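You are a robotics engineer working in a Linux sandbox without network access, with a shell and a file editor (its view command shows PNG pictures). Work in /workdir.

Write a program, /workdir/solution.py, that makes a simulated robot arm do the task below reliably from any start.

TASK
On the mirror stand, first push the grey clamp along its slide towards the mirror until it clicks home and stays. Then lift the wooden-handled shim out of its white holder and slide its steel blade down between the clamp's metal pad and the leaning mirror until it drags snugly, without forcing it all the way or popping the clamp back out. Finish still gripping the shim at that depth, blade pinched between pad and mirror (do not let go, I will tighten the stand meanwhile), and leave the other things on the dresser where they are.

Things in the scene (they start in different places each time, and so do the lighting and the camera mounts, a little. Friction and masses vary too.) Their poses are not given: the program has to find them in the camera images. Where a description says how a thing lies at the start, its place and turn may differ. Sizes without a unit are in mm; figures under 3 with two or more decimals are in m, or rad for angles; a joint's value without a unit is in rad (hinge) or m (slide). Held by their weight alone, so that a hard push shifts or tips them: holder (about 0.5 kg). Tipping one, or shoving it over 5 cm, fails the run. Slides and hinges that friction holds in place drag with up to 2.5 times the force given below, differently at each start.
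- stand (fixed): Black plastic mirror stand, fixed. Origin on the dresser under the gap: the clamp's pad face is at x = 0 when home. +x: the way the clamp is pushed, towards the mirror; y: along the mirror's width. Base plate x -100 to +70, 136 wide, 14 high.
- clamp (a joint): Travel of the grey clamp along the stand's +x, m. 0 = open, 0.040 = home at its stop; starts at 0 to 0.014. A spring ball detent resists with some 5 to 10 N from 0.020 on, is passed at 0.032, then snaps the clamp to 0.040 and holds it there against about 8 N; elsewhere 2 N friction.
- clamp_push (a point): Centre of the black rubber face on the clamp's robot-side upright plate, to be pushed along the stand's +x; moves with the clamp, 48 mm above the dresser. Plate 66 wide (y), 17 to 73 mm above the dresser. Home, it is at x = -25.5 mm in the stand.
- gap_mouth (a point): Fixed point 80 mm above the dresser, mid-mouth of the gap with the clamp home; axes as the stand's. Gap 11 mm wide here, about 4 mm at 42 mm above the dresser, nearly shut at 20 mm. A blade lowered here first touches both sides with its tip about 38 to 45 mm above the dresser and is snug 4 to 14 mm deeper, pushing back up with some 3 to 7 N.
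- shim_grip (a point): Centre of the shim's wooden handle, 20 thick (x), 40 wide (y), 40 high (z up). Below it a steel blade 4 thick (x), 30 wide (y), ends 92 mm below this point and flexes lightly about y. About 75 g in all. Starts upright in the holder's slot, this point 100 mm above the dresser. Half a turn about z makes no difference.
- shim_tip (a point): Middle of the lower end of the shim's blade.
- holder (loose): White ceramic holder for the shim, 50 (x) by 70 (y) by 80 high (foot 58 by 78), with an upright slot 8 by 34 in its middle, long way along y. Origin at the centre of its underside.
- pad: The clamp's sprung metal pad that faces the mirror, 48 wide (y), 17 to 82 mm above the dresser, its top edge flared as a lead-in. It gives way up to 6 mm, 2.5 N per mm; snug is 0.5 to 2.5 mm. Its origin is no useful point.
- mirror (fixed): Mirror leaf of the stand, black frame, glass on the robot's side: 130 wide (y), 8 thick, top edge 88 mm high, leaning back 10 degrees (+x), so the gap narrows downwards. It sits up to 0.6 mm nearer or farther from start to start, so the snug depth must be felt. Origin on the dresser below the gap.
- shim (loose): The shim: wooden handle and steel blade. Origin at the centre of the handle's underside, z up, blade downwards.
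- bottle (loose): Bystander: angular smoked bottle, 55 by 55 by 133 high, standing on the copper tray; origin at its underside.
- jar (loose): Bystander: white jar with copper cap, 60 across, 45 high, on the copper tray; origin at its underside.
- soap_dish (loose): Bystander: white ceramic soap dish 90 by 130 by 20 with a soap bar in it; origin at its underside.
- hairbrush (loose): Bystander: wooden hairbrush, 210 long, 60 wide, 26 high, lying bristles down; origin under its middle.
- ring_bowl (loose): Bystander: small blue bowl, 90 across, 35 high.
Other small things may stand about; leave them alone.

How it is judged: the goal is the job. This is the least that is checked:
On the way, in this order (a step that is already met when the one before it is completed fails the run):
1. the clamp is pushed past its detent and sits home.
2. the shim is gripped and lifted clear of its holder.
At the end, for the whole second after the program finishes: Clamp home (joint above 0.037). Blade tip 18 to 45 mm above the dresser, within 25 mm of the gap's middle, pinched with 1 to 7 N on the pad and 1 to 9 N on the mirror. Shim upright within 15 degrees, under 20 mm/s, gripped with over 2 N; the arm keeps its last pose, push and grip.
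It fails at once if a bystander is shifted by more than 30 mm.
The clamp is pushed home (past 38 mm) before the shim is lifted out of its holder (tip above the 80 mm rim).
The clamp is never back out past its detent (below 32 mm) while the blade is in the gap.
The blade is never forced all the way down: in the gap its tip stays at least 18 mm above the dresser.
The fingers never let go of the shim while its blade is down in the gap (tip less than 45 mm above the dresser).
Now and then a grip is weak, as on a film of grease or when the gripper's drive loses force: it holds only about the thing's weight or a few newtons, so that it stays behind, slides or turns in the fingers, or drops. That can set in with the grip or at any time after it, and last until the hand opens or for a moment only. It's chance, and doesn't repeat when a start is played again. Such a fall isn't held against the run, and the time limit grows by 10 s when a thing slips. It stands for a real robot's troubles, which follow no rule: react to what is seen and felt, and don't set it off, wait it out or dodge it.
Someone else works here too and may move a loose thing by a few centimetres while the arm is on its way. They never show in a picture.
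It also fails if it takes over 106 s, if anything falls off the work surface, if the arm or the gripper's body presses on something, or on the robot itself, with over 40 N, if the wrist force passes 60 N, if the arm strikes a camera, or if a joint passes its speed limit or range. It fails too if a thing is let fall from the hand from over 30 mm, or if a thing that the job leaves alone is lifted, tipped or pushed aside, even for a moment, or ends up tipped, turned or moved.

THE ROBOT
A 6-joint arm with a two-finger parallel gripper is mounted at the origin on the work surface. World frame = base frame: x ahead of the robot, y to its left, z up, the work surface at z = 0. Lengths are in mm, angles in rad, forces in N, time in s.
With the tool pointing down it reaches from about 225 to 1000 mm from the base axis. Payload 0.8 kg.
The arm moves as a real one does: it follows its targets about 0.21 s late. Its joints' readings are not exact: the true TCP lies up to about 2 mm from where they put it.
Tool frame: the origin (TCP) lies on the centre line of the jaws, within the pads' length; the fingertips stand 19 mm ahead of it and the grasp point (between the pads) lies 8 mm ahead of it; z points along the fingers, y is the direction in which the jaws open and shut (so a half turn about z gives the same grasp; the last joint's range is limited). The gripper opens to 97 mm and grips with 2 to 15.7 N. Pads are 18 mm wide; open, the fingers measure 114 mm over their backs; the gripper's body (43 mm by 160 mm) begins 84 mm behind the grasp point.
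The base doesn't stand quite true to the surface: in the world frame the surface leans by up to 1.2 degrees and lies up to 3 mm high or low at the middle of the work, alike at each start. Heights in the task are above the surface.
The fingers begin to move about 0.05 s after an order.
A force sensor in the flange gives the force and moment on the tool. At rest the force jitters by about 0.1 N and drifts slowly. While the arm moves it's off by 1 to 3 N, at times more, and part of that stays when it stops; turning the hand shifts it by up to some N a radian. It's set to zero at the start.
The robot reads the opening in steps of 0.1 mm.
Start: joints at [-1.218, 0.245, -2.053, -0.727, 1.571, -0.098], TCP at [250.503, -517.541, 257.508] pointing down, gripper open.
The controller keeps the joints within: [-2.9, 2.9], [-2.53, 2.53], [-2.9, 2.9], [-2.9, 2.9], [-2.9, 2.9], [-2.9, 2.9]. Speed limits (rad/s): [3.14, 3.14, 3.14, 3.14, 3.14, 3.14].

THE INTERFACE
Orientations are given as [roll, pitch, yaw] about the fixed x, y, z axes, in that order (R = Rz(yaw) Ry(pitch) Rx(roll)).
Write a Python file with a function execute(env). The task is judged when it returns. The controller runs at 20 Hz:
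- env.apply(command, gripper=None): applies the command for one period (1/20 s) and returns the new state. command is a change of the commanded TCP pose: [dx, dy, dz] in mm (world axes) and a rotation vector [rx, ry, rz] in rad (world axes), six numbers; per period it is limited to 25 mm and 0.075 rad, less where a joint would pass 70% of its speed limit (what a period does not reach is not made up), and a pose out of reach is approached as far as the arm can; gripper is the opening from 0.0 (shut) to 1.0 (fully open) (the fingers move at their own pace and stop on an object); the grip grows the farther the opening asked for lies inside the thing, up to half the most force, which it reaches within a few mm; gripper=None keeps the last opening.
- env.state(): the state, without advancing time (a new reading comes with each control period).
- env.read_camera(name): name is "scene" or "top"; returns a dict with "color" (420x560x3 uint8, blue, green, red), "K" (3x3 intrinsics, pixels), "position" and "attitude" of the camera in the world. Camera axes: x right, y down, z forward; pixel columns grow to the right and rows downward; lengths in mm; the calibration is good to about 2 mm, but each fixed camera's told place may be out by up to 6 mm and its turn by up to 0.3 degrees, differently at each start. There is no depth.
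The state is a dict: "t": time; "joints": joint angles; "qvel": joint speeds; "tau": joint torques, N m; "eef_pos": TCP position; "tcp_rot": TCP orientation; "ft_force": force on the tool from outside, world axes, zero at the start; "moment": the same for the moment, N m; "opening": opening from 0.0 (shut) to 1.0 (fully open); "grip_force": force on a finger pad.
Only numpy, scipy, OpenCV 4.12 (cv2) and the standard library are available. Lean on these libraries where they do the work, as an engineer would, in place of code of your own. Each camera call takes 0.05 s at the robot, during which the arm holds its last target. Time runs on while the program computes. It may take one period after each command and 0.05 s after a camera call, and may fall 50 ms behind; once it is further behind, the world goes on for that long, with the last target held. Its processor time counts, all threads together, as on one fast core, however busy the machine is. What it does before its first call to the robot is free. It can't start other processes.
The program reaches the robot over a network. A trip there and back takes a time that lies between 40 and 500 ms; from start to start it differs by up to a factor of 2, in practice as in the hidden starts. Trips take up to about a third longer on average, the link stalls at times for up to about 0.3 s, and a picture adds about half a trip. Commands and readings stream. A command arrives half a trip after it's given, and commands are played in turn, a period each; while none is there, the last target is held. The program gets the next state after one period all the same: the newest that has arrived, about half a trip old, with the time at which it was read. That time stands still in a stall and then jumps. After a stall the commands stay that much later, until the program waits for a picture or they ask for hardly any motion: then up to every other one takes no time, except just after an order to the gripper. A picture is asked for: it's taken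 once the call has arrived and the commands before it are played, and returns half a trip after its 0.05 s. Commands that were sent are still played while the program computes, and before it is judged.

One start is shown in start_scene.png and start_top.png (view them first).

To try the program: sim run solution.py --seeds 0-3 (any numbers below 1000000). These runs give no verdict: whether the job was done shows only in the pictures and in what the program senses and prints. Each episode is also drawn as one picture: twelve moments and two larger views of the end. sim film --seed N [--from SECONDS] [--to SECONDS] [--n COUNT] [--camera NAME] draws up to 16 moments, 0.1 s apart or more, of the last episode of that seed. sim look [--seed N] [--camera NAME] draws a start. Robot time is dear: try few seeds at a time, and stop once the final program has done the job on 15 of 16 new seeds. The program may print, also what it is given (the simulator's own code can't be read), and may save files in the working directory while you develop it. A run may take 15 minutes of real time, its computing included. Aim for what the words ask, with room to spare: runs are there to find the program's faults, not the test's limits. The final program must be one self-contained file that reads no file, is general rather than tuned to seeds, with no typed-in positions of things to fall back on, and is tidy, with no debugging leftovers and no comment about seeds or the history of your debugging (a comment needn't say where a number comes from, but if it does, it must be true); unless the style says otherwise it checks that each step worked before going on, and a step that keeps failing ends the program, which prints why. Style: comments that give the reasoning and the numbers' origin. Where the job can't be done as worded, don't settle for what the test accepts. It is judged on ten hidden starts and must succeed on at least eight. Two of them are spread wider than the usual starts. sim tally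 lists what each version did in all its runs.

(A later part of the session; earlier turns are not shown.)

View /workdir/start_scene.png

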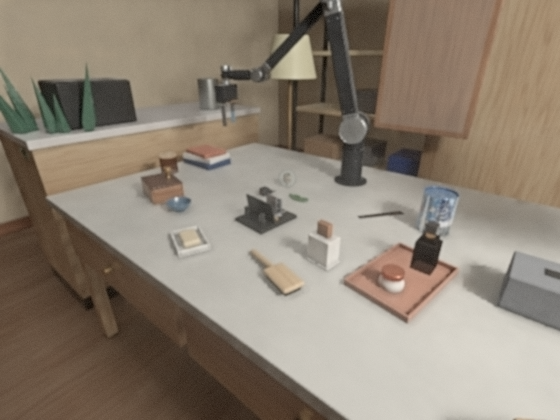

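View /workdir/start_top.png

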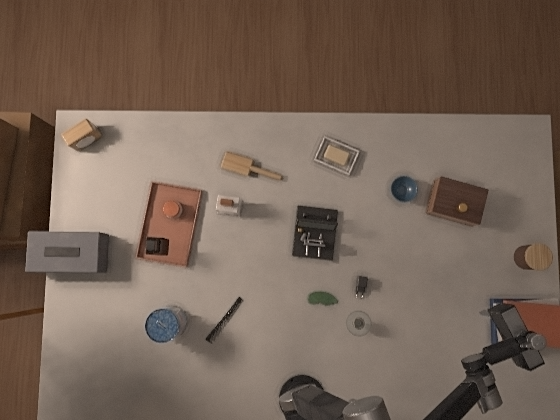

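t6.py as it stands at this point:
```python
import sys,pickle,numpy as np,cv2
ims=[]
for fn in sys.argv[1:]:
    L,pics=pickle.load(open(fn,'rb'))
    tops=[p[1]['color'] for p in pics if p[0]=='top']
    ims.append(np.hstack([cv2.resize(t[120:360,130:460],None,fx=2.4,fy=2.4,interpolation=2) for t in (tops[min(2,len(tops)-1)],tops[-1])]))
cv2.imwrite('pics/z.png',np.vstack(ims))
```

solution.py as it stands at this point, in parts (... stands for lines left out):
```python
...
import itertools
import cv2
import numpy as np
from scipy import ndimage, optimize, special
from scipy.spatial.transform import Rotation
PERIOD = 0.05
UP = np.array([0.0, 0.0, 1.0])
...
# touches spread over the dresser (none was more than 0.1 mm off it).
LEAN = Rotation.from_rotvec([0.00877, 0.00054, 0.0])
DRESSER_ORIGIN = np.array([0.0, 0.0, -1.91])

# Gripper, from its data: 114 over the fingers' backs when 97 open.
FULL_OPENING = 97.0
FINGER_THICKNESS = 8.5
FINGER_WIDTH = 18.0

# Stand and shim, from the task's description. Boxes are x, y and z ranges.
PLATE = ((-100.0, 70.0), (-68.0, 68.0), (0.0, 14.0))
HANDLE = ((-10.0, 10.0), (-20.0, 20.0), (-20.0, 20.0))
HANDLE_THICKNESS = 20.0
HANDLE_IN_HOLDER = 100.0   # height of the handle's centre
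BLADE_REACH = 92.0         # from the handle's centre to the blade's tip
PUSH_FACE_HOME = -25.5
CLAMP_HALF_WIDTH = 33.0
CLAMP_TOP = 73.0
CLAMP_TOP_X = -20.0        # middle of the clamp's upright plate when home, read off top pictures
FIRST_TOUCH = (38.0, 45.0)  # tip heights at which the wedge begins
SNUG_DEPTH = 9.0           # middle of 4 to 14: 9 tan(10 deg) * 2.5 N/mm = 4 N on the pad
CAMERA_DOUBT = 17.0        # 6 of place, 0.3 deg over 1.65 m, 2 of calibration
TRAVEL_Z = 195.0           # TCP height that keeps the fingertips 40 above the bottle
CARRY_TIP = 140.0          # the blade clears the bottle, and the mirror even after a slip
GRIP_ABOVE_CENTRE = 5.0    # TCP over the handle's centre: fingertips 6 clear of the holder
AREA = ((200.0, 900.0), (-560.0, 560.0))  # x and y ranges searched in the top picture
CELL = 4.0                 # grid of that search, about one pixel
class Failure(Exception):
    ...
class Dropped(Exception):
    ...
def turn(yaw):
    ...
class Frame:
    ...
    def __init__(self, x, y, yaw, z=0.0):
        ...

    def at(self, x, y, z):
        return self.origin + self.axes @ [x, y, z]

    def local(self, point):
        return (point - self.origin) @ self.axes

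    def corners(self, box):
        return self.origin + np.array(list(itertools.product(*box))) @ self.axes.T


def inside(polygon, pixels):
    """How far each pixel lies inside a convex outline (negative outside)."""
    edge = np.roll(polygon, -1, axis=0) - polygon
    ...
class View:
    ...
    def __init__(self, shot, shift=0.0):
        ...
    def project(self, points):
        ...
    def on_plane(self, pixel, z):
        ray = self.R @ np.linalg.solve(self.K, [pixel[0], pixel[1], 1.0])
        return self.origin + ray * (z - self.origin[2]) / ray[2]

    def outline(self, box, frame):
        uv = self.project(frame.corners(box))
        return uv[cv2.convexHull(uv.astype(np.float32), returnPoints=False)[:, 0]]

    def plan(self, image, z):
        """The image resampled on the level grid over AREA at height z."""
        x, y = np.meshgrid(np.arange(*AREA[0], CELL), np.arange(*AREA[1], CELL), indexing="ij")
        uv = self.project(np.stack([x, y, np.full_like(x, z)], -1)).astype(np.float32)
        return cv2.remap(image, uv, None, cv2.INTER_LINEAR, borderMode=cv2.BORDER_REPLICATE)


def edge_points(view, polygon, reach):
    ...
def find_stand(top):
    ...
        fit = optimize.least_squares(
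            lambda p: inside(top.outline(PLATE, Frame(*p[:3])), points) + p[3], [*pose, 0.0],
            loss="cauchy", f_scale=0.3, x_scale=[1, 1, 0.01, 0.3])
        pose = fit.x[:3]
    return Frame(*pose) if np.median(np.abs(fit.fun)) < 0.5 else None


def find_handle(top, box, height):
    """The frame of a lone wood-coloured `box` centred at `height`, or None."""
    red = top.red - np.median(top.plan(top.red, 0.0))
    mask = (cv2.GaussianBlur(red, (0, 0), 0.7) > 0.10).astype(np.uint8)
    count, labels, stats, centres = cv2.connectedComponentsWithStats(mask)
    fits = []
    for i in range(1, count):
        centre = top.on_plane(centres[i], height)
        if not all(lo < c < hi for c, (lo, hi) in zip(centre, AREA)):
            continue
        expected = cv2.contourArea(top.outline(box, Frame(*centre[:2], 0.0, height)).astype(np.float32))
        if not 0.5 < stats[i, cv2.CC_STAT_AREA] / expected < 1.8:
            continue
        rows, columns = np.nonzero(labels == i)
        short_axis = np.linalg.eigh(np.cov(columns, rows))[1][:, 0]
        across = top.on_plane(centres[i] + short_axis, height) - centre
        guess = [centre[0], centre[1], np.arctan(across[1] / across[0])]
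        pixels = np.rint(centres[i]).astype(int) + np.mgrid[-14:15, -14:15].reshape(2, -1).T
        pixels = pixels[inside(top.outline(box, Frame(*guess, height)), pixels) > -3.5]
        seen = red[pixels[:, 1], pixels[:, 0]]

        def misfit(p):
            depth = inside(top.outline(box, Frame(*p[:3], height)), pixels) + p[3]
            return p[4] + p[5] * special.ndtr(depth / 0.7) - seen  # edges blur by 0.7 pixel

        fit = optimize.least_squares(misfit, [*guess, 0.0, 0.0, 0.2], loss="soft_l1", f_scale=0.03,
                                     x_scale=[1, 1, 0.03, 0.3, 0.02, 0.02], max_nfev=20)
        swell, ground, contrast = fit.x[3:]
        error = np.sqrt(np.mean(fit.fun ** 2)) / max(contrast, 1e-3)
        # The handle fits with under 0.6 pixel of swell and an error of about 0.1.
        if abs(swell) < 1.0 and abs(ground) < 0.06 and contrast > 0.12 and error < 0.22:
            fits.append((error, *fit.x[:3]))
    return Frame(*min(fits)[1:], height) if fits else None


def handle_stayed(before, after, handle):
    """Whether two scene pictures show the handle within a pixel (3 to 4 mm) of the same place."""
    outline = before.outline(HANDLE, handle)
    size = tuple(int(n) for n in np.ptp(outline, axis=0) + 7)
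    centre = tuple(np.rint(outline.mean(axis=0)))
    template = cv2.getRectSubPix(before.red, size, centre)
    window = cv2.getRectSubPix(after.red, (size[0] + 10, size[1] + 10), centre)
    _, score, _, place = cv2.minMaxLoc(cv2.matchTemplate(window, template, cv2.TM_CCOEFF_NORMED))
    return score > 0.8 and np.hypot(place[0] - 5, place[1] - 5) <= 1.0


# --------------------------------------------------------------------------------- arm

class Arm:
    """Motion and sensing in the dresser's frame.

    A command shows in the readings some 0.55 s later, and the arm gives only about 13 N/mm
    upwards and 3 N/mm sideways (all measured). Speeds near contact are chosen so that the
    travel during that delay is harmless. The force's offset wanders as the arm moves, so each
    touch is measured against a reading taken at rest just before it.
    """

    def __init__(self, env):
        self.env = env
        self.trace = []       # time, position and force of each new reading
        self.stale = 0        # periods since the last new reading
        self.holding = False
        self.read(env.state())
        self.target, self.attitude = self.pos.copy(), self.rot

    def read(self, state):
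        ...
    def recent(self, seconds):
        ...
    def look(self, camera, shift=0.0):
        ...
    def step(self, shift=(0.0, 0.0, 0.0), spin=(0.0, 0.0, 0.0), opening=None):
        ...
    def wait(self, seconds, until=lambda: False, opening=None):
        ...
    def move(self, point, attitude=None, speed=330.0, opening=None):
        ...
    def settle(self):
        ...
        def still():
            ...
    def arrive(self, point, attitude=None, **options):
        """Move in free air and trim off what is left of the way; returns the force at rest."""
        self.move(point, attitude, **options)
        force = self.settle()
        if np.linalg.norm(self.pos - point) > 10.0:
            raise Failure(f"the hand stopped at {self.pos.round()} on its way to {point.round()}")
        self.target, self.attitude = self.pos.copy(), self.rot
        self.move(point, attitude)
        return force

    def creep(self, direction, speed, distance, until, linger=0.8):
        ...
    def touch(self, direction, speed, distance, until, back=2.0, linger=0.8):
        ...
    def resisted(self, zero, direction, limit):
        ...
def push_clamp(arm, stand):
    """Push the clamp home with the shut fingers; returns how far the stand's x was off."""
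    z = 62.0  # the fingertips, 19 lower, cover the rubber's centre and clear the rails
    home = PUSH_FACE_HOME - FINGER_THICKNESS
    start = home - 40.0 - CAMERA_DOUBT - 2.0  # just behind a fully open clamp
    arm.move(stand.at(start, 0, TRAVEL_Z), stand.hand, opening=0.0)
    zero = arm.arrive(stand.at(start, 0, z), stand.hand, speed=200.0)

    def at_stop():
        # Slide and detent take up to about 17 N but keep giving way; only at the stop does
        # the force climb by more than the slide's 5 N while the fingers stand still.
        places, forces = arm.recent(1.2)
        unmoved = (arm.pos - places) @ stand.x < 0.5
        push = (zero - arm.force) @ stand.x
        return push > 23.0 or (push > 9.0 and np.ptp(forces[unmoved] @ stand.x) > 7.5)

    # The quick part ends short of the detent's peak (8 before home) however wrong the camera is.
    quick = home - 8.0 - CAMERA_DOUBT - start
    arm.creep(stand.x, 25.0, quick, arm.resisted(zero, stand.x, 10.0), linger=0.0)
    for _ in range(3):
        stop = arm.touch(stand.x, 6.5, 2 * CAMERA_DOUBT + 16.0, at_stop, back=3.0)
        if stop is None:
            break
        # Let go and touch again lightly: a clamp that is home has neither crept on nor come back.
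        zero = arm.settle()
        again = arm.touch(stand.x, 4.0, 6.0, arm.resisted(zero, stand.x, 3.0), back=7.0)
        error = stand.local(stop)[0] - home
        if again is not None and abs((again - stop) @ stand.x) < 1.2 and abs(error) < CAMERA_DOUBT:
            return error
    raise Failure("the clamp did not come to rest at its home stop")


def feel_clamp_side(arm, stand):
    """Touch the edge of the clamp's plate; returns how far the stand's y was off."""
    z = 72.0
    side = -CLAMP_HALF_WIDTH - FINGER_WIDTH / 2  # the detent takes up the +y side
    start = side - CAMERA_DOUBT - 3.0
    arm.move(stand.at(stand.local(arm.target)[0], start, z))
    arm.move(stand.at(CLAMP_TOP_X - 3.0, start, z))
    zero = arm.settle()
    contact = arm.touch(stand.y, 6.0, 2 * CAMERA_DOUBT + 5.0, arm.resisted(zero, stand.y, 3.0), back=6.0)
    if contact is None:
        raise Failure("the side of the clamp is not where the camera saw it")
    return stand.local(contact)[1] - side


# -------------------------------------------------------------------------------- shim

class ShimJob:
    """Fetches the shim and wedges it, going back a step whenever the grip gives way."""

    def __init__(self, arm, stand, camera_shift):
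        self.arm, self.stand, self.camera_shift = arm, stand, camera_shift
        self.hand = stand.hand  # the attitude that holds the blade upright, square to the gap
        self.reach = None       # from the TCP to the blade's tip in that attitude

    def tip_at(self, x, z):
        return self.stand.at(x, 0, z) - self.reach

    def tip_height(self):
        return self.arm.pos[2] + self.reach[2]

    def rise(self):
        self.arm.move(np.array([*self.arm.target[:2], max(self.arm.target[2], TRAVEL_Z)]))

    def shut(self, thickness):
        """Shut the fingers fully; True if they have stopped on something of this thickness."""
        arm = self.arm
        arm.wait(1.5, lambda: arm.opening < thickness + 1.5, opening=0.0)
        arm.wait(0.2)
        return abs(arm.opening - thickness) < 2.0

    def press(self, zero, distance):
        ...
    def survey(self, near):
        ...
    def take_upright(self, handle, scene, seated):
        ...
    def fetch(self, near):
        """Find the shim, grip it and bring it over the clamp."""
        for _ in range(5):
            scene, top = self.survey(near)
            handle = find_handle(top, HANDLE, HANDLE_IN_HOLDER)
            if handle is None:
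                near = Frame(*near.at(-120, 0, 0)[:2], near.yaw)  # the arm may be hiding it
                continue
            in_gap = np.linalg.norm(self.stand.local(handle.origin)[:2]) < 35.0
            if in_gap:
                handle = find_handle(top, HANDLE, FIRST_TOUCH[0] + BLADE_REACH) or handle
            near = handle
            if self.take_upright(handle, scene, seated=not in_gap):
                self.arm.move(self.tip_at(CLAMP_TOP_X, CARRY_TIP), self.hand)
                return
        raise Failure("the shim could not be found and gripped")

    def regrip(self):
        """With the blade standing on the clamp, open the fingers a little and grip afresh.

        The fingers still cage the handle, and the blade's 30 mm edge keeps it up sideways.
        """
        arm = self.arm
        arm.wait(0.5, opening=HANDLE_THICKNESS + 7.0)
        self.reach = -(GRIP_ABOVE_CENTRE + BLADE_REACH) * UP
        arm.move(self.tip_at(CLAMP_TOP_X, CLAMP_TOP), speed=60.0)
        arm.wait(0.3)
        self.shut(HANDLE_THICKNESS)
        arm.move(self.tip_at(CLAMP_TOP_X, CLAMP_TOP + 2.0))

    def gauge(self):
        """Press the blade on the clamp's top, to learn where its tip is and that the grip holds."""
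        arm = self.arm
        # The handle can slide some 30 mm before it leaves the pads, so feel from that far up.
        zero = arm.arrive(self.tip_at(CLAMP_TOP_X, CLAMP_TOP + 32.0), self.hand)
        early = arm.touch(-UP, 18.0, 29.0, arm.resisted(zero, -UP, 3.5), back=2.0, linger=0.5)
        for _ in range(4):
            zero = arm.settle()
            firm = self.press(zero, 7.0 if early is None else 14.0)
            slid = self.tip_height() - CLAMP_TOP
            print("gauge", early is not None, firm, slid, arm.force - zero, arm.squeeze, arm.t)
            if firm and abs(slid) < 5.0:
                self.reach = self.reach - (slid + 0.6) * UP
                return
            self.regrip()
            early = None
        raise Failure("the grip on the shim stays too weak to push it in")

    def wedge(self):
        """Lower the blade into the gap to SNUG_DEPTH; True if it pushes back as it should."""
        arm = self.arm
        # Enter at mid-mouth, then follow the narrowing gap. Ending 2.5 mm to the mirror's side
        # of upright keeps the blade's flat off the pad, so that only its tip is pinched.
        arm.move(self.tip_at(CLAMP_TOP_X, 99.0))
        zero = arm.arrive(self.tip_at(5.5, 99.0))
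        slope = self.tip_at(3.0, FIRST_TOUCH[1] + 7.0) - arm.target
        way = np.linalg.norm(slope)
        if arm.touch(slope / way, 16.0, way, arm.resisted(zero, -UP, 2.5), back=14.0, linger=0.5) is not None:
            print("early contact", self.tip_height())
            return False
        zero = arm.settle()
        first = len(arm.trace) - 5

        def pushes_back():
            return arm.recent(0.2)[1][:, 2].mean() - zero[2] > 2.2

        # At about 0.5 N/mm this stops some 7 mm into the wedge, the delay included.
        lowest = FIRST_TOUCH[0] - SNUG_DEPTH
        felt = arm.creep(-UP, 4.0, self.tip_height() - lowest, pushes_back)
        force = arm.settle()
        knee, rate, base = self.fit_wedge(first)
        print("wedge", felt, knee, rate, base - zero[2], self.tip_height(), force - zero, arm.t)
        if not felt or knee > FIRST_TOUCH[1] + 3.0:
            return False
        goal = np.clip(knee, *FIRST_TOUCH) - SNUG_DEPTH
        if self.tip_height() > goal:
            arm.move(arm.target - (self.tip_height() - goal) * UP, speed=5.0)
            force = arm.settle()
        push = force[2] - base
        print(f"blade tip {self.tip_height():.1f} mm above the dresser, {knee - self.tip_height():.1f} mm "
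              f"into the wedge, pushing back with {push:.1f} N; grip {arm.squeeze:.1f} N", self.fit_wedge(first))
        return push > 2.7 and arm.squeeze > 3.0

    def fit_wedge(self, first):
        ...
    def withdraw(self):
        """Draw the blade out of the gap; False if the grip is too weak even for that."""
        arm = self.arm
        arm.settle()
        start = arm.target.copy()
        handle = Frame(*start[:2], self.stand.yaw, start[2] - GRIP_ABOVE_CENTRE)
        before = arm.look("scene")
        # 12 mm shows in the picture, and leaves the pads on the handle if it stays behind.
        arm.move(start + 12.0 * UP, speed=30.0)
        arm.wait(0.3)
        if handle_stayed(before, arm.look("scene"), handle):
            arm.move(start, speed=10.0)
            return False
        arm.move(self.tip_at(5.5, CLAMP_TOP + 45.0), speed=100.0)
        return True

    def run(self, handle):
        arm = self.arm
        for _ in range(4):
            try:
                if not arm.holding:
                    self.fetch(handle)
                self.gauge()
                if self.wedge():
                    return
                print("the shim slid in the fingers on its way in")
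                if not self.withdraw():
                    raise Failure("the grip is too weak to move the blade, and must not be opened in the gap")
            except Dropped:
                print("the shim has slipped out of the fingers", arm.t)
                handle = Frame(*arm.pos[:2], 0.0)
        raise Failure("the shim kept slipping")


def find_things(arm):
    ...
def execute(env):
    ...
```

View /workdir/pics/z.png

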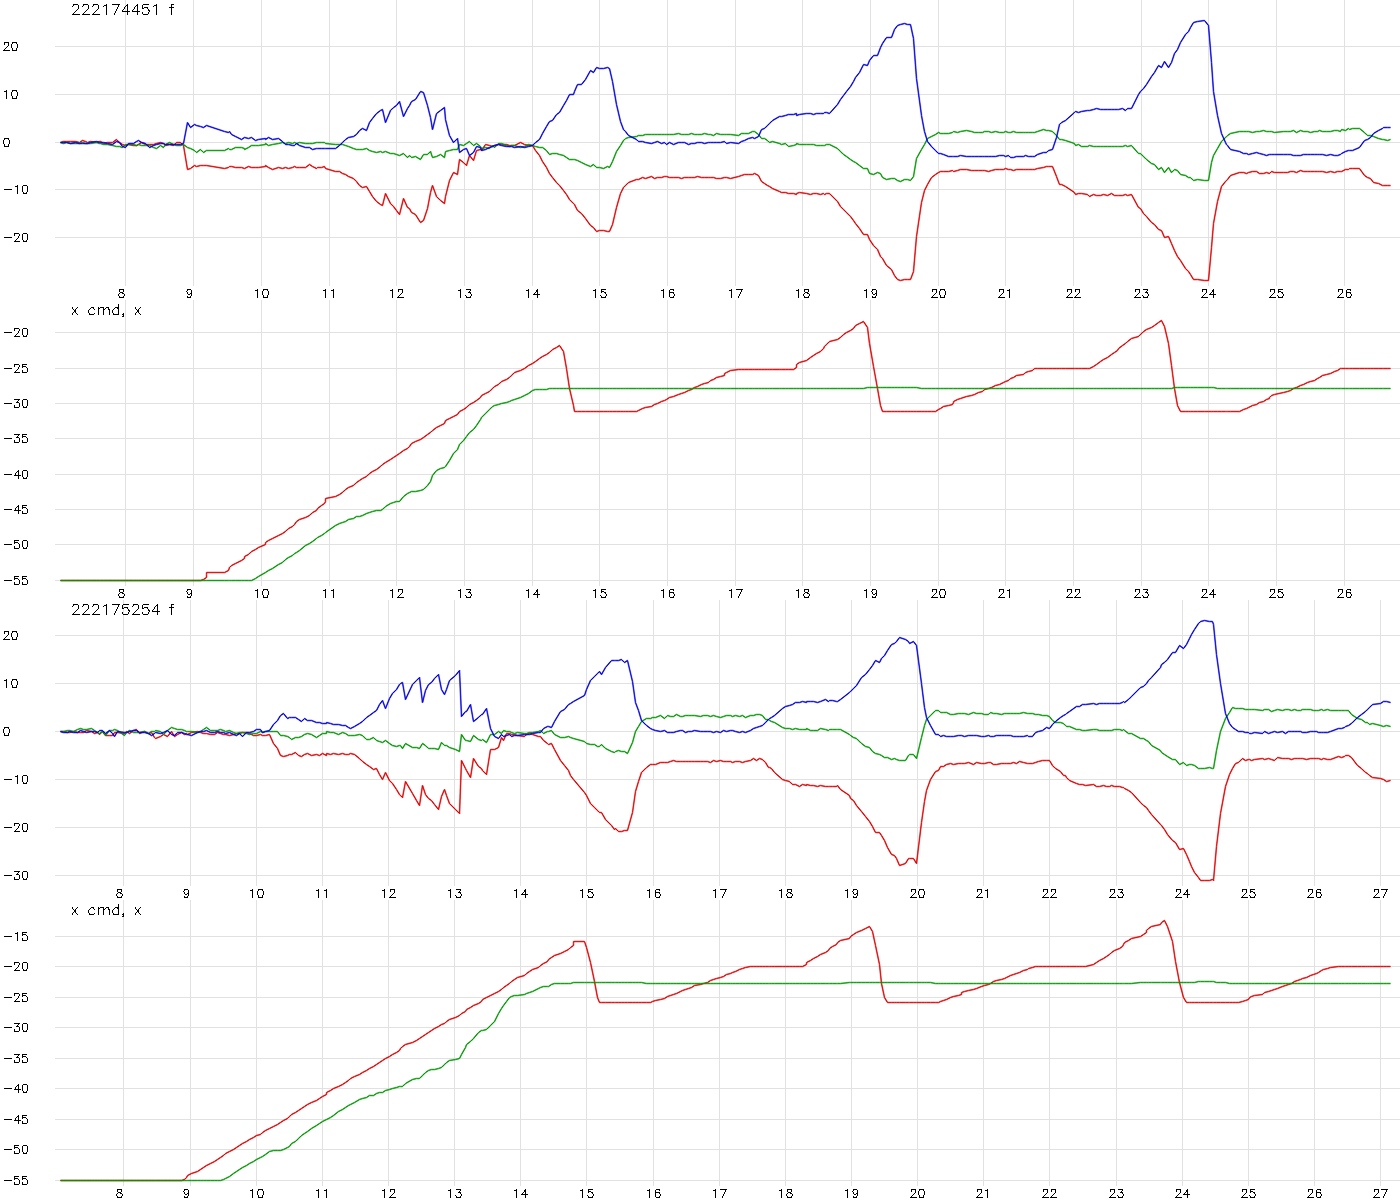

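```bash
cd /workdir; python3 - <<'E'
s=open('solution.py').read()
def between(a,b,new):
    global s
    i=s.index(a); j=s.index(b,i) if b else len(s); s=s[:i]+new+s[j:]
def rep(a,b):
    global s
    assert a in s,a
    s=s.replace(a,b)

rep('''FINGER_WIDTH = 18.0
''','''FINGER_WIDTH = 18.0
GRASP_POINT = 8.0          # ahead of the TCP
''')
rep('''HANDLE_THICKNESS = 20.0
''','''HANDLE_FLAT = ((-20.0, 20.0), (-20.0, 20.0), (-10.0, 10.0))  # lying on its broad face
UPRIGHTS = ((-30.0, 25.0), (-68.0, 68.0), (0.0, 88.0))       # mirror, and clamp when home
HOLDER = ((-29.0, 29.0), (-39.0, 39.0), (-100.0, -20.0))     # about the handle's centre
HANDLE_THICKNESS = 20.0
HANDLE_WIDTH = 40.0
''')
rep('''
AREA = (''','''WIDE_OPENING = 84.0        # on the way down: misses a handle that is 30 off
LAST_RETRY = 80.0          # s; a second go at the gap takes about 25 of the 106

AREA = (''')
rep('''    def corners(self, box):
''','''    def holds(self, box, points, margin):
        """Whether any of the points lies within `margin` of the box."""
        (low, high), local = np.transpose(box), self.local(points)
        return np.any(np.all((local > low - margin) & (local < high + margin), axis=1))

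    def corners(self, box):
''')
rep('''    def plan(self, image, z):''','''    def sample(self, image, points):
        uv = self.project(points)
        return ndimage.map_coordinates(image, [uv[..., 1], uv[..., 0]], order=1, mode="nearest")

    def plan(self, image, z):''')
between('def find_handle','def handle_stayed','''def find_handle(top, box, height, empty=None):
    """The frame of a lone wood-coloured `box` centred at `height`, or None.

    Given an earlier picture `empty`, only what has appeared since is considered.
    """
    red = top.red - (np.median(top.plan(top.red, 0.0)) if empty is None else empty.red)
    mask = (cv2.GaussianBlur(red, (0, 0), 0.7) > 0.10).astype(np.uint8)
    count, _, stats, centres = cv2.connectedComponentsWithStats(mask)
    fits = []
    for i in range(1, count):
        x, y, _ = top.on_plane(centres[i], height)
        if not (AREA[0][0] < x < AREA[0][1] and AREA[1][0] < y < AREA[1][1]):
            continue
        expected = cv2.contourArea(top.outline(box, Frame(x, y, 0.0, height)).astype(np.float32))
        if not 0.5 < stats[i, cv2.CC_STAT_AREA] / expected < 1.8:
            continue
        pixels = np.rint(centres[i]).astype(int) + np.mgrid[-14:15, -14:15].reshape(2, -1).T
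        seen = ndimage.map_coordinates(red, pixels.T[::-1], order=0, mode="nearest")

        def depth(p):
            return inside(top.outline(box, Frame(*p[:3], height)), pixels)

        def misfit(p):  # p: pose, swell of the outline, colour around it, contrast
            return p[4] + p[5] * special.ndtr((depth(p) + p[3]) / 0.7) - seen  # 0.7 pixel of blur

        guesses = [[x, y, yaw, 0.0, 0.0, 0.2] for yaw in np.radians(np.arange(-75, 90, 15))]
        guess = min(guesses, key=lambda p: np.abs(misfit(p)).sum())
        near = depth(guess) > -3.5
        fit = optimize.least_squares(lambda p: misfit(p)[near], guess, loss="soft_l1", f_scale=0.03,
                                     x_scale=[1, 1, 0.03, 0.3, 0.02, 0.02], max_nfev=20)
        swell, ground, contrast = fit.x[3:]
        error = np.sqrt(np.mean(fit.fun ** 2)) / max(contrast, 1e-3)
        # The handle fits with under 0.6 pixel of swell and an error of about 0.1.
        if abs(swell) < 1.0 and abs(ground) < 0.06 and contrast > 0.12 and error < 0.22:
            fits.append((error, *fit.x[:3]))
    return Frame(*min(fits)[1:], height) if fits else None


def handle_shows(scene, handle):
    """Whether the scene camera, allowing for its own error, sees wood where `handle` is."""
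    patch = cv2.getRectSubPix(scene.red, (11, 11), tuple(scene.project(handle.origin)))
    return cv2.blur(patch, (5, 5)).max() - np.median(scene.plan(scene.red, 0.0)) > 0.1


def find_fallen(top, empty):
    """The shim lying on the dresser: its frame (x along the blade) and its width, or None."""
    # The shim's weight lies just beyond the handle, so it leans on the blade's tip and the
    # handle's centre stands a little above half the handle's height.
    poses = ((HANDLE, 21.0, HANDLE_THICKNESS, (1, 3)), (HANDLE_FLAT, 12.0, HANDLE_WIDTH, (0, 1, 2, 3)))
    new_edges = ndimage.gaussian_gradient_magnitude(np.log((top.grey + 4) / (empty.grey + 4)), 0.8)
    for box, height, width, quarters in poses:
        handle = find_handle(top, box, height, empty)
        if handle is None:
            continue
        # The blade is on the side with new edges beyond the reach of the handle's own shadow.
        options = [Frame(*handle.origin[:2], handle.yaw + k * np.pi / 2, height) for k in quarters]
        strip = np.mgrid[55:88:3, -width / 2:width / 2 + 1:2, 0:1].reshape(3, -1).T
        scores = [top.sample(new_edges, f.origin + strip @ f.axes.T).mean() for f in options]
        print("fallen", handle.origin, width, np.array(scores) * 100)
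        if max(scores) > 1.3 * sorted(scores)[-2]:
            return options[int(np.argmax(scores))], width
    return None


''')
rep('''    upwards and 3 N/mm sideways (all measured). Speeds near contact are chosen so that the
    travel during that delay is harmless. The force's offset wanders as the arm moves, so each
    touch is measured against a reading taken at rest just before it.
''','''    upwards and 3 N/mm sideways (all measured). Speeds near contact are chosen so that the
    travel during that delay is harmless. The joints' friction swallows a few mm when a loaded
    motion reverses, so contacts are found by feel, not by small blind moves. The force's offset
    wanders as the arm moves, so each touch is measured against a reading at rest just before it.
''')
rep('''        self.target, self.attitude = self.pos.copy(), self.rot
        self.move(point, attitude)
''','''        print("   trim", point - self.pos, (self.rot * self.attitude.inv()).as_rotvec() * 1000)
        self.target, self.attitude = self.pos.copy(), self.rot
        self.move(point, attitude)
''')
between("    # The quick part ends short","def feel_clamp_side",'''    def clicked(stop):
        # The detent peaks 8 before home and then draws the clamp in: the push must have dropped.
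        rows = np.array(arm.trace[first:])
        short, push = (stop - rows[:, 1:4]) @ stand.x, (zero - rows[:, 4:7]) @ stand.x
        detent, beyond = push[(short > 6.0) & (short < 22.0)], push[(short > 0.3) & (short <= 6.0)]
        return detent.size > 0 and beyond.size > 0 and detent.max() - beyond.min() > 4.0

    first = len(arm.trace)
    # The quick part ends short of the detent's peak however wrong the camera is.
    quick = home - 8.0 - CAMERA_DOUBT - start
    arm.creep(stand.x, 25.0, quick, arm.resisted(zero, stand.x, 10.0), linger=0.0)
    for _ in range(3):
        left = home + CAMERA_DOUBT + 8.0 - stand.local(arm.target)[0]
        stop = arm.touch(stand.x, 6.5, left, at_stop, back=9.0)
        if stop is None:
            break
        if clicked(stop):
            return stand.local(stop)[0] - home
        arm.settle()
    raise Failure("the clamp did not click home")


''')
between("class ShimJob","    def tip_at",'''class ShimJob:
    """Fetches the shim and wedges it, going back a step whenever the grip gives way."""

    def __init__(self, arm, stand, handle, first_top, camera_shift):
        self.arm, self.stand, self.camera_shift = arm, stand, camera_shift
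        self.holder = handle    # where the handle was last seen in the holder
        self.empty = first_top  # the dresser before anything could fall on it
        self.hand = None        # the attitude that holds the blade upright, square to the gap
        self.reach = None       # from the TCP to the blade's tip in that attitude
        self.width = None       # of the handle between the jaws

''')
between("    def shut(self","    def regrip",'''    def shut(self, width):
        """Shut the fingers fully; True if they have stopped on something of this width."""
        arm = self.arm
        arm.wait(1.5, lambda: arm.opening < width + 1.5, opening=0.0)
        arm.wait(0.2)
        return abs(arm.opening - width) < 2.5

    def press(self, zero, distance):
        """Press the shim on what is under it; True if the grip bears what the wedge will ask.

        At 1.5 mm/s the delay takes a firm grip from 2 N on to about 7 N; a weak one slides.
        """
        arm = self.arm
        borne = arm.resisted(zero, -UP, 4.5)
        if not arm.creep(-UP, 1.5, distance, arm.resisted(zero, -UP, 2.0)):
            return False
        return (arm.wait(0.7, borne) or arm.creep(-UP, 1.5, 1.0, borne)) and arm.squeeze > 4.0

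    def survey(self, place, attitude):
        """Take both pictures with the open hand waiting above `place`."""
        arm = self.arm
        self.rise()
        arm.move(np.array([*place[:2], TRAVEL_Z]), attitude, opening=WIDE_OPENING)
        arm.wait(0.2)
        # Scene first: whatever is moved after it, the last look before the grip will notice.
        return arm.look("scene"), arm.look("top", self.camera_shift)

    def take_upright(self, handle, scene, seated):
        """Grip the upright handle and draw the blade out; False if it has to be sought again."""
        arm = self.arm
        # Fingertips 21 above the handle: the last look, in case someone has moved the holder.
        arm.move(handle.at(0, 0, max(70.0, TRAVEL_Z - handle.origin[2])), handle.hand)
        zero = arm.arrive(handle.at(0, 0, 60.0), handle.hand)
        if not handle_stayed(scene, arm.look("scene"), handle):
            print("the shim has been moved")
            return False
        blocked = arm.resisted(zero, -UP, 5.0)
        if arm.touch(-UP, 45.0, 60.0 - GRIP_ABOVE_CENTRE, blocked, back=10.0, linger=0.0) is not None:
            return False

        for _ in range(3):
            zero = arm.settle()
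            # About 1.5 N at this height rocks the holder: shut gently, and give up on a
            # contact that comes more than 7 mm early.
            for opening in np.arange(arm.opening, HANDLE_THICKNESS - 4.0, -2.5):
                arm.step(opening=opening)
                if arm.opening > 34.0 and abs((arm.force - zero) @ handle.x) > 1.2:
                    break
            else:
                if self.shut(HANDLE_THICKNESS):
                    if not seated or self.press(zero, 3.0):
                        self.hand, self.width = self.stand.hand, HANDLE_THICKNESS
                        self.reach = -(GRIP_ABOVE_CENTRE + BLADE_REACH) * UP
                        arm.holding = True
                        arm.move(np.array([*handle.origin[:2], CARRY_TIP]) - self.reach, speed=130.0)
                        return True
                    print("the grip is weak: taking it afresh", arm.force - zero, arm.squeeze)
                    arm.wait(0.3, opening=45.0)
                    # Come back from above, so that the joints' friction is taken up downwards.
                    arm.move(handle.at(0, 0, GRIP_ABOVE_CENTRE + 6.0))
                    arm.move(handle.at(0, 0, GRIP_ABOVE_CENTRE))
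                    continue
            break
        arm.wait(0.6, opening=WIDE_OPENING)
        return False

    def has_room(self, tcp, attitude, opening):
        """Whether the hand at this pose stays off the stand, the holder and all else."""
        span = opening / 2 + FINGER_THICKNESS
        fingers = tcp + attitude.apply(np.mgrid[-9:9:3j, -span:span:9j, -10:19:3j].reshape(3, -1).T)
        body = tcp + attitude.apply(np.mgrid[-22:22:3j, -80:80:17j, -120:-76:3j].reshape(3, -1).T)
        points = np.vstack([fingers, body])
        solids = ((self.stand, PLATE), (self.stand, UPRIGHTS), (self.holder, HOLDER))
        if any(frame.holds(box, points, 3.0) for frame, box in solids):
            return False
        # Other things show as colour or darkness in the first picture, which has no camera shift.
        ground = (fingers - self.camera_shift) * [1, 1, 0]
        red, grey = (self.empty.sample(image, ground) for image in (self.empty.red, self.empty.grey))
        tint = np.abs(red - np.median(self.empty.plan(self.empty.red, 0.0))).max()
        return tint < 0.12 and grey.min() > 0.5 * np.median(self.empty.plan(self.empty.grey, 0.0))

    def take_fallen(self, shim, width):
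        """Pick up the lying shim and turn it upright; False if it has to be sought again.

        The quarter turn is shared out: the hand leans 30 degrees at the pick, which keeps its
        body high, and the remaining 55 the other way at the gap, which spares the wrist.
        """
        arm = self.arm
        blade = shim.at(np.sqrt(BLADE_REACH ** 2 - 64.0), 0, 0) - shim.origin
        blade[2] = (15.0 if width == HANDLE_THICKNESS else 2.0) - shim.origin[2]  # tip on the dresser
        # Of the two ways round, the one that keeps the last joint near the middle of its range.
        yaw = shim.yaw + np.pi * (shim.x @ shim.origin < 0)
        attitude = Rotation.from_rotvec(-np.radians(30.0) * shim.y) * Rotation.from_euler("xyz", [np.pi, 0, yaw])
        fingers = attitude.apply(UP)
        grasp = np.array([*shim.origin[:2], max(shim.origin[2], 17.0)])  # fingertips 3 off the dresser
        tcp, opening = grasp - GRASP_POINT * fingers, width + 20.0
        if not self.has_room(tcp, attitude, opening):
            raise Failure("the shim has fallen too close to other things to be picked up")

        arm.move(np.array([*tcp[:2], TRAVEL_Z]), attitude, opening=opening)
        zero = arm.arrive(tcp + 45.0 * UP, attitude, speed=200.0)
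        blocked = arm.touch(-UP, 20.0, 45.0, arm.resisted(zero, -UP, 4.0), back=10.0) is not None
        if blocked or not self.shut(width):
            arm.wait(0.5, opening=opening)
            return False

        # The turn that points the blade down and the jaws across the gap (or along it, if they
        # hold the handle's width), again the way round that twists the hand least.
        jaws = self.stand.x if width == HANDLE_THICKNESS else self.stand.y
        turns = [Rotation.align_vectors([-UP, sign * jaws], [blade / np.linalg.norm(blade), shim.y])[0]
                 for sign in (1, -1)]
        upright = min(turns, key=lambda q: q.magnitude() + 4 * ((q * attitude).apply([1, 0, 0]) @ self.stand.x < -0.3))
        self.hand, self.width = upright * attitude, width
        self.reach = upright.apply(shim.origin + blade - tcp)
        arm.holding = True
        above = np.array([*tcp[:2], CARRY_TIP - self.reach[2]])
        arm.move(above, speed=200.0)
        arm.move(above, self.hand)
        return True

    def take_lost(self):
        """Seek the shim all over the dresser and take it from wherever it is."""
        # Drawn in towards its base, the arm hides nothing from the top camera.
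        bearing = np.arctan2(self.arm.target[1], self.arm.target[0])
        park = Frame(0.0, 0.0, bearing)
        scene, top = self.survey(park.at(300.0, 0, 0), park.hand)
        # From above, upright and on its edge look alike; the scene camera tells them apart.
        for place, height, seated in ((self.holder, HANDLE_IN_HOLDER, True), (self.stand, 128.0, False)):
            handle = find_handle(top, HANDLE, height)
            if (handle and np.linalg.norm(place.local(handle.origin)[:2]) < (120.0 if seated else 35.0)
                    and handle_shows(scene, handle)):
                self.holder = handle if seated else self.holder
                return self.take_upright(handle, scene, seated)
        fallen = find_fallen(top, self.empty)
        return fallen is not None and self.take_fallen(*fallen)

    def take_from_holder(self):
        # Parallax throws the arm outwards in the top picture, so it waits on the outer side.
        side = np.copysign(95.0, self.holder.origin[1] - self.empty.origin[1])
        scene, top = self.survey(self.holder.at(0, side, 0), self.holder.hand)
        handle = find_handle(top, HANDLE, HANDLE_IN_HOLDER)
        if handle is None:
            return False
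        print("holder moved", handle.origin - self.holder.origin - self.camera_shift)
        self.holder = handle
        return self.take_upright(handle, scene, seated=True)

    def fetch(self, lost):
        """Grip the shim and bring it over the clamp."""
        searches = [self.take_lost] * 3 if lost else [self.take_from_holder] + [self.take_lost] * 3
        if not any(search() for search in searches):
            raise Failure("the shim could not be found and gripped")
        self.arm.move(self.tip_at(CLAMP_TOP_X, CARRY_TIP), self.hand)

''')
between("    def regrip","    def wedge",'''    def regrip(self):
        """With the blade standing on the clamp, open the fingers a little and grip afresh.

        The fingers still cage the handle, and the blade's 30 mm edge keeps it up sideways.
        """
        arm = self.arm
        if self.width != HANDLE_THICKNESS:
            raise Failure("the grip on the handle's edges is weak, and the shim would topple if let go")
        arm.wait(0.5, opening=HANDLE_THICKNESS + 7.0)
        arm.move(self.tip_at(CLAMP_TOP_X, CLAMP_TOP), speed=60.0)
        arm.settle()
        self.shut(HANDLE_THICKNESS)
        arm.move(self.tip_at(CLAMP_TOP_X, CLAMP_TOP + 6.0))
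        arm.move(self.tip_at(CLAMP_TOP_X, CLAMP_TOP + 2.0))

    def gauge(self):
        """Press the blade on the clamp's top, to learn where its tip is and that the grip holds."""
        arm = self.arm
        # The handle can slide some 30 mm before it leaves the pads, so feel from that far up.
        zero = arm.arrive(self.tip_at(CLAMP_TOP_X, CLAMP_TOP + 32.0), self.hand)
        early = arm.touch(-UP, 18.0, 29.0, arm.resisted(zero, -UP, 3.5), back=3.0, linger=0.5)
        distance = 8.0 if early is None else 15.0
        for _ in range(4):
            firm = self.press(arm.settle(), distance)
            slid = self.tip_height() - CLAMP_TOP + 0.7  # pads and wrist give 0.7 under the press
            print("gauge", early is not None, firm, slid, arm.squeeze, arm.t)
            if firm and abs(slid) < (5.0 if self.width == HANDLE_THICKNESS else 12.0):
                self.reach = self.reach - slid * UP
                return
            print("the shim has slid in the fingers: gripping it afresh")
            self.regrip()
            distance = 6.0
        raise Failure("the grip on the shim stays too weak to push it in")

''')
rep("goal = np.clip(knee, *FIRST_TOUCH) - SNUG_DEPTH","goal = max(knee, FIRST_TOUCH[0] - 1.0) - SNUG_DEPTH")
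rep("handle = Frame(*start[:2], self.stand.yaw, start[2] - GRIP_ABOVE_CENTRE)","handle = Frame(*(start + self.reach)[:2], self.stand.yaw, self.tip_height() + BLADE_REACH)")
between("    def run(self",None,'''    def run(self):
        arm, lost = self.arm, False
        for _ in range(4):
            try:
                if not arm.holding:
                    self.fetch(lost)
                self.gauge()
                if self.wedge():
                    return
                print("the shim slid in the fingers on its way in")
                if arm.t > LAST_RETRY:
                    raise Failure("the blade may not be snug, and there is no time for another go")
                if not self.withdraw():
                    raise Failure("the grip is too weak to move the blade, and must not open in the gap")
            except Dropped:
                print("the shim has slipped out of the fingers", arm.t)
                lost = True
        raise Failure("the shim kept slipping")


def find_things(arm):
    for _ in range(3):
        top = arm.look("top")
        stand, handle = find_stand(top), find_handle(top, HANDLE, HANDLE_IN_HOLDER)
        if stand and handle:
            return stand, handle, top
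    raise Failure(f"the {'shim' if stand else 'stand'} is not to be seen")


def execute(env):
    arm = Arm(env)
    try:
        stand, handle, top = find_things(arm)
        seen = stand.origin.copy()
        stand.origin += push_clamp(arm, stand) * stand.x
        stand.origin += feel_clamp_side(arm, stand) * stand.y
        camera_shift = stand.origin - seen
        print(f"clamp home; the top camera was off by {camera_shift[:2].round(1)} mm")
        ShimJob(arm, stand, handle, top, camera_shift).run()
        print("done: the shim is snug and held")
    except Failure as reason:
        print(f"stopped: {reason}")
''')
open('solution.py','w').write(s)
E
python3 - <<'E'
import pickle,glob,numpy as np,time
np.set_printoptions(precision=2,suppress=True,linewidth=200)
G={};exec(open('/workdir/solution.py').read(),G)
for f in sorted(glob.glob('/workdir/data/run_*.pkl')):
    L,pics=pickle.load(open(f,'rb'));t=time.process_time();h=G['find_handle'](G['View'](pics[0][1]),G['HANDLE'],100.)
    sc=[p for p in pics if p[0]=='scene'][0]
    print(h.origin,round(np.degrees(h.yaw),1),round(time.process_time()-t,3),G['handle_shows'](G['View'](sc[1]),h))
L,pics=pickle.load(open('/workdir/data/run_222200621.pkl','rb'));T=[G['View'](p[1]) for p in pics if p[0]=='top']
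r=G['find_fallen'](T[2],T[0]);print(r[0].origin,r[0].x,r[1])
E
sim run dev.py --seeds 15-17 | grep -v drawn | tee out.txt;python3 t6.py $(grep -o 'data/run_.*pkl' out.txt)
```

View /workdir/pics/z.png

```text
[ 506.91 -134.99  100.  ] 13.0 0.025 True
[644.62 266.97 100.  ] -7.2 0.024 True
[ 690.65 -113.6   100.  ] -23.9 0.022 True
[510.55  89.3  100.  ] -1.9 0.041 True
[539.36 -58.39 100.  ] -9.3 0.023 True
[ 516.04 -177.14  100.  ] -18.4 0.027 True
[ 495.54 -142.44  100.  ] -14.4 0.025 True
[492.44 239.59 100.  ] 18.5 0.02 True
[ 491.19 -130.43  100.  ] -7.3 0.025 True
[504.74  97.98 100.  ] -6.6 0.023 True
[637.39 215.4  100.  ] -26.0 0.022 True
[604.67 279.16 100.  ] -23.5 0.022 True
[ 636.01 -169.97  100.  ] 15.6 0.022 True
[638.88  86.83 100.  ] -27.4 0.019 True
[656.95  74.08 100.  ] 11.1 0.048 True
[547.62 -70.28 100.  ] -10.3 0.022 True
[ 634.98 -172.62  100.  ] 5.3 0.026 True
[519.74 175.87 100.  ] 17.5 0.022 True
fallen [ 488.44 -103.87   21.  ] 20.0 [8.91 1.42]
[ 488.44 -103.87   21.  ] [-0.3   0.95  0.  ] 20.0
seed 15: ran (45.52 s, 0.4 s of it while the program computed)
  peaks (forces smoothed over 0.04 s; joint_speed as a share of its limit): {'wrist_N': 24.86, 'joint_speed': 0.38}
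  printed:
       trim [-0.15  0.38 -0.79] [-1.67  0.86 -0.01]
    clamp home; the top camera was off by [ 4.4 -5.6] mm
    holder moved [ 0.03 -0.24  0.  ]
       trim [-0.02  0.07 -0.03] [-0.31 -0.13  0.02]
    INJECT 35.3 [552.41 -46.52 237.22]
    the shim has slipped out of the fingers 36.4917
    stopped: the shim could not be found and gripped
    /workdir/data/run_222379504.pkl
seed 16: ran (40.88 s, 0.17 s of it while the program computed)
  peaks (forces smoothed over 0.04 s; joint_speed as a share of its limit): {'wrist_N': 24.84, 'joint_speed': 0.36}
  printed:
       trim [-0.17  0.43 -0.8 ] [-2.05  0.36  0.02]
    clamp home; the top camera was off by [7.1 4.6] mm
    holder moved [-0.06 -0.26  0.  ]
       trim [ 0.01 -0.01 -0.03] [-0.01 -0.04 -0.  ]
    INJECT 34.9 [526.37 153.33 237.81]
    the shim has slipped out of the fingers 35.9
    fallen [ 492.65 -114.88   21.  ] 20.0 [7.67 4.23]
    stopped: the shim has fallen too close to other things to be picked up
    /workdir/data/run_222373989.pkl
seed 17: ran (44.78 s, 0.19 s of it while the program computed)
  peaks (forces smoothed over 0.04 s; joint_speed as a share of its limit): {'wrist_N': 23.4, 'joint_speed': 0.35}
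  printed:
       trim [-0.18  0.37 -0.82] [-1.6   0.83  0.  ]
    clamp home; the top camera was off by [ 8.9 -8.4] mm
    holder moved [ 0.03 -0.11  0.  ]
       trim [ 0.04  0.14 -0.01] [-0.7  -0.    0.01]
    INJECT 37.775 [ 639.81 -124.74  235.8 ]
    the shim has slipped out of the fingers 38.75
    fallen [641.76 -60.37  12.  ] 40.0 [0.5  0.56 5.12 0.57]
    stopped: the shim has fallen too close to other things to be picked up
    /workdir/data/run_222376922.pkl
3 run
```

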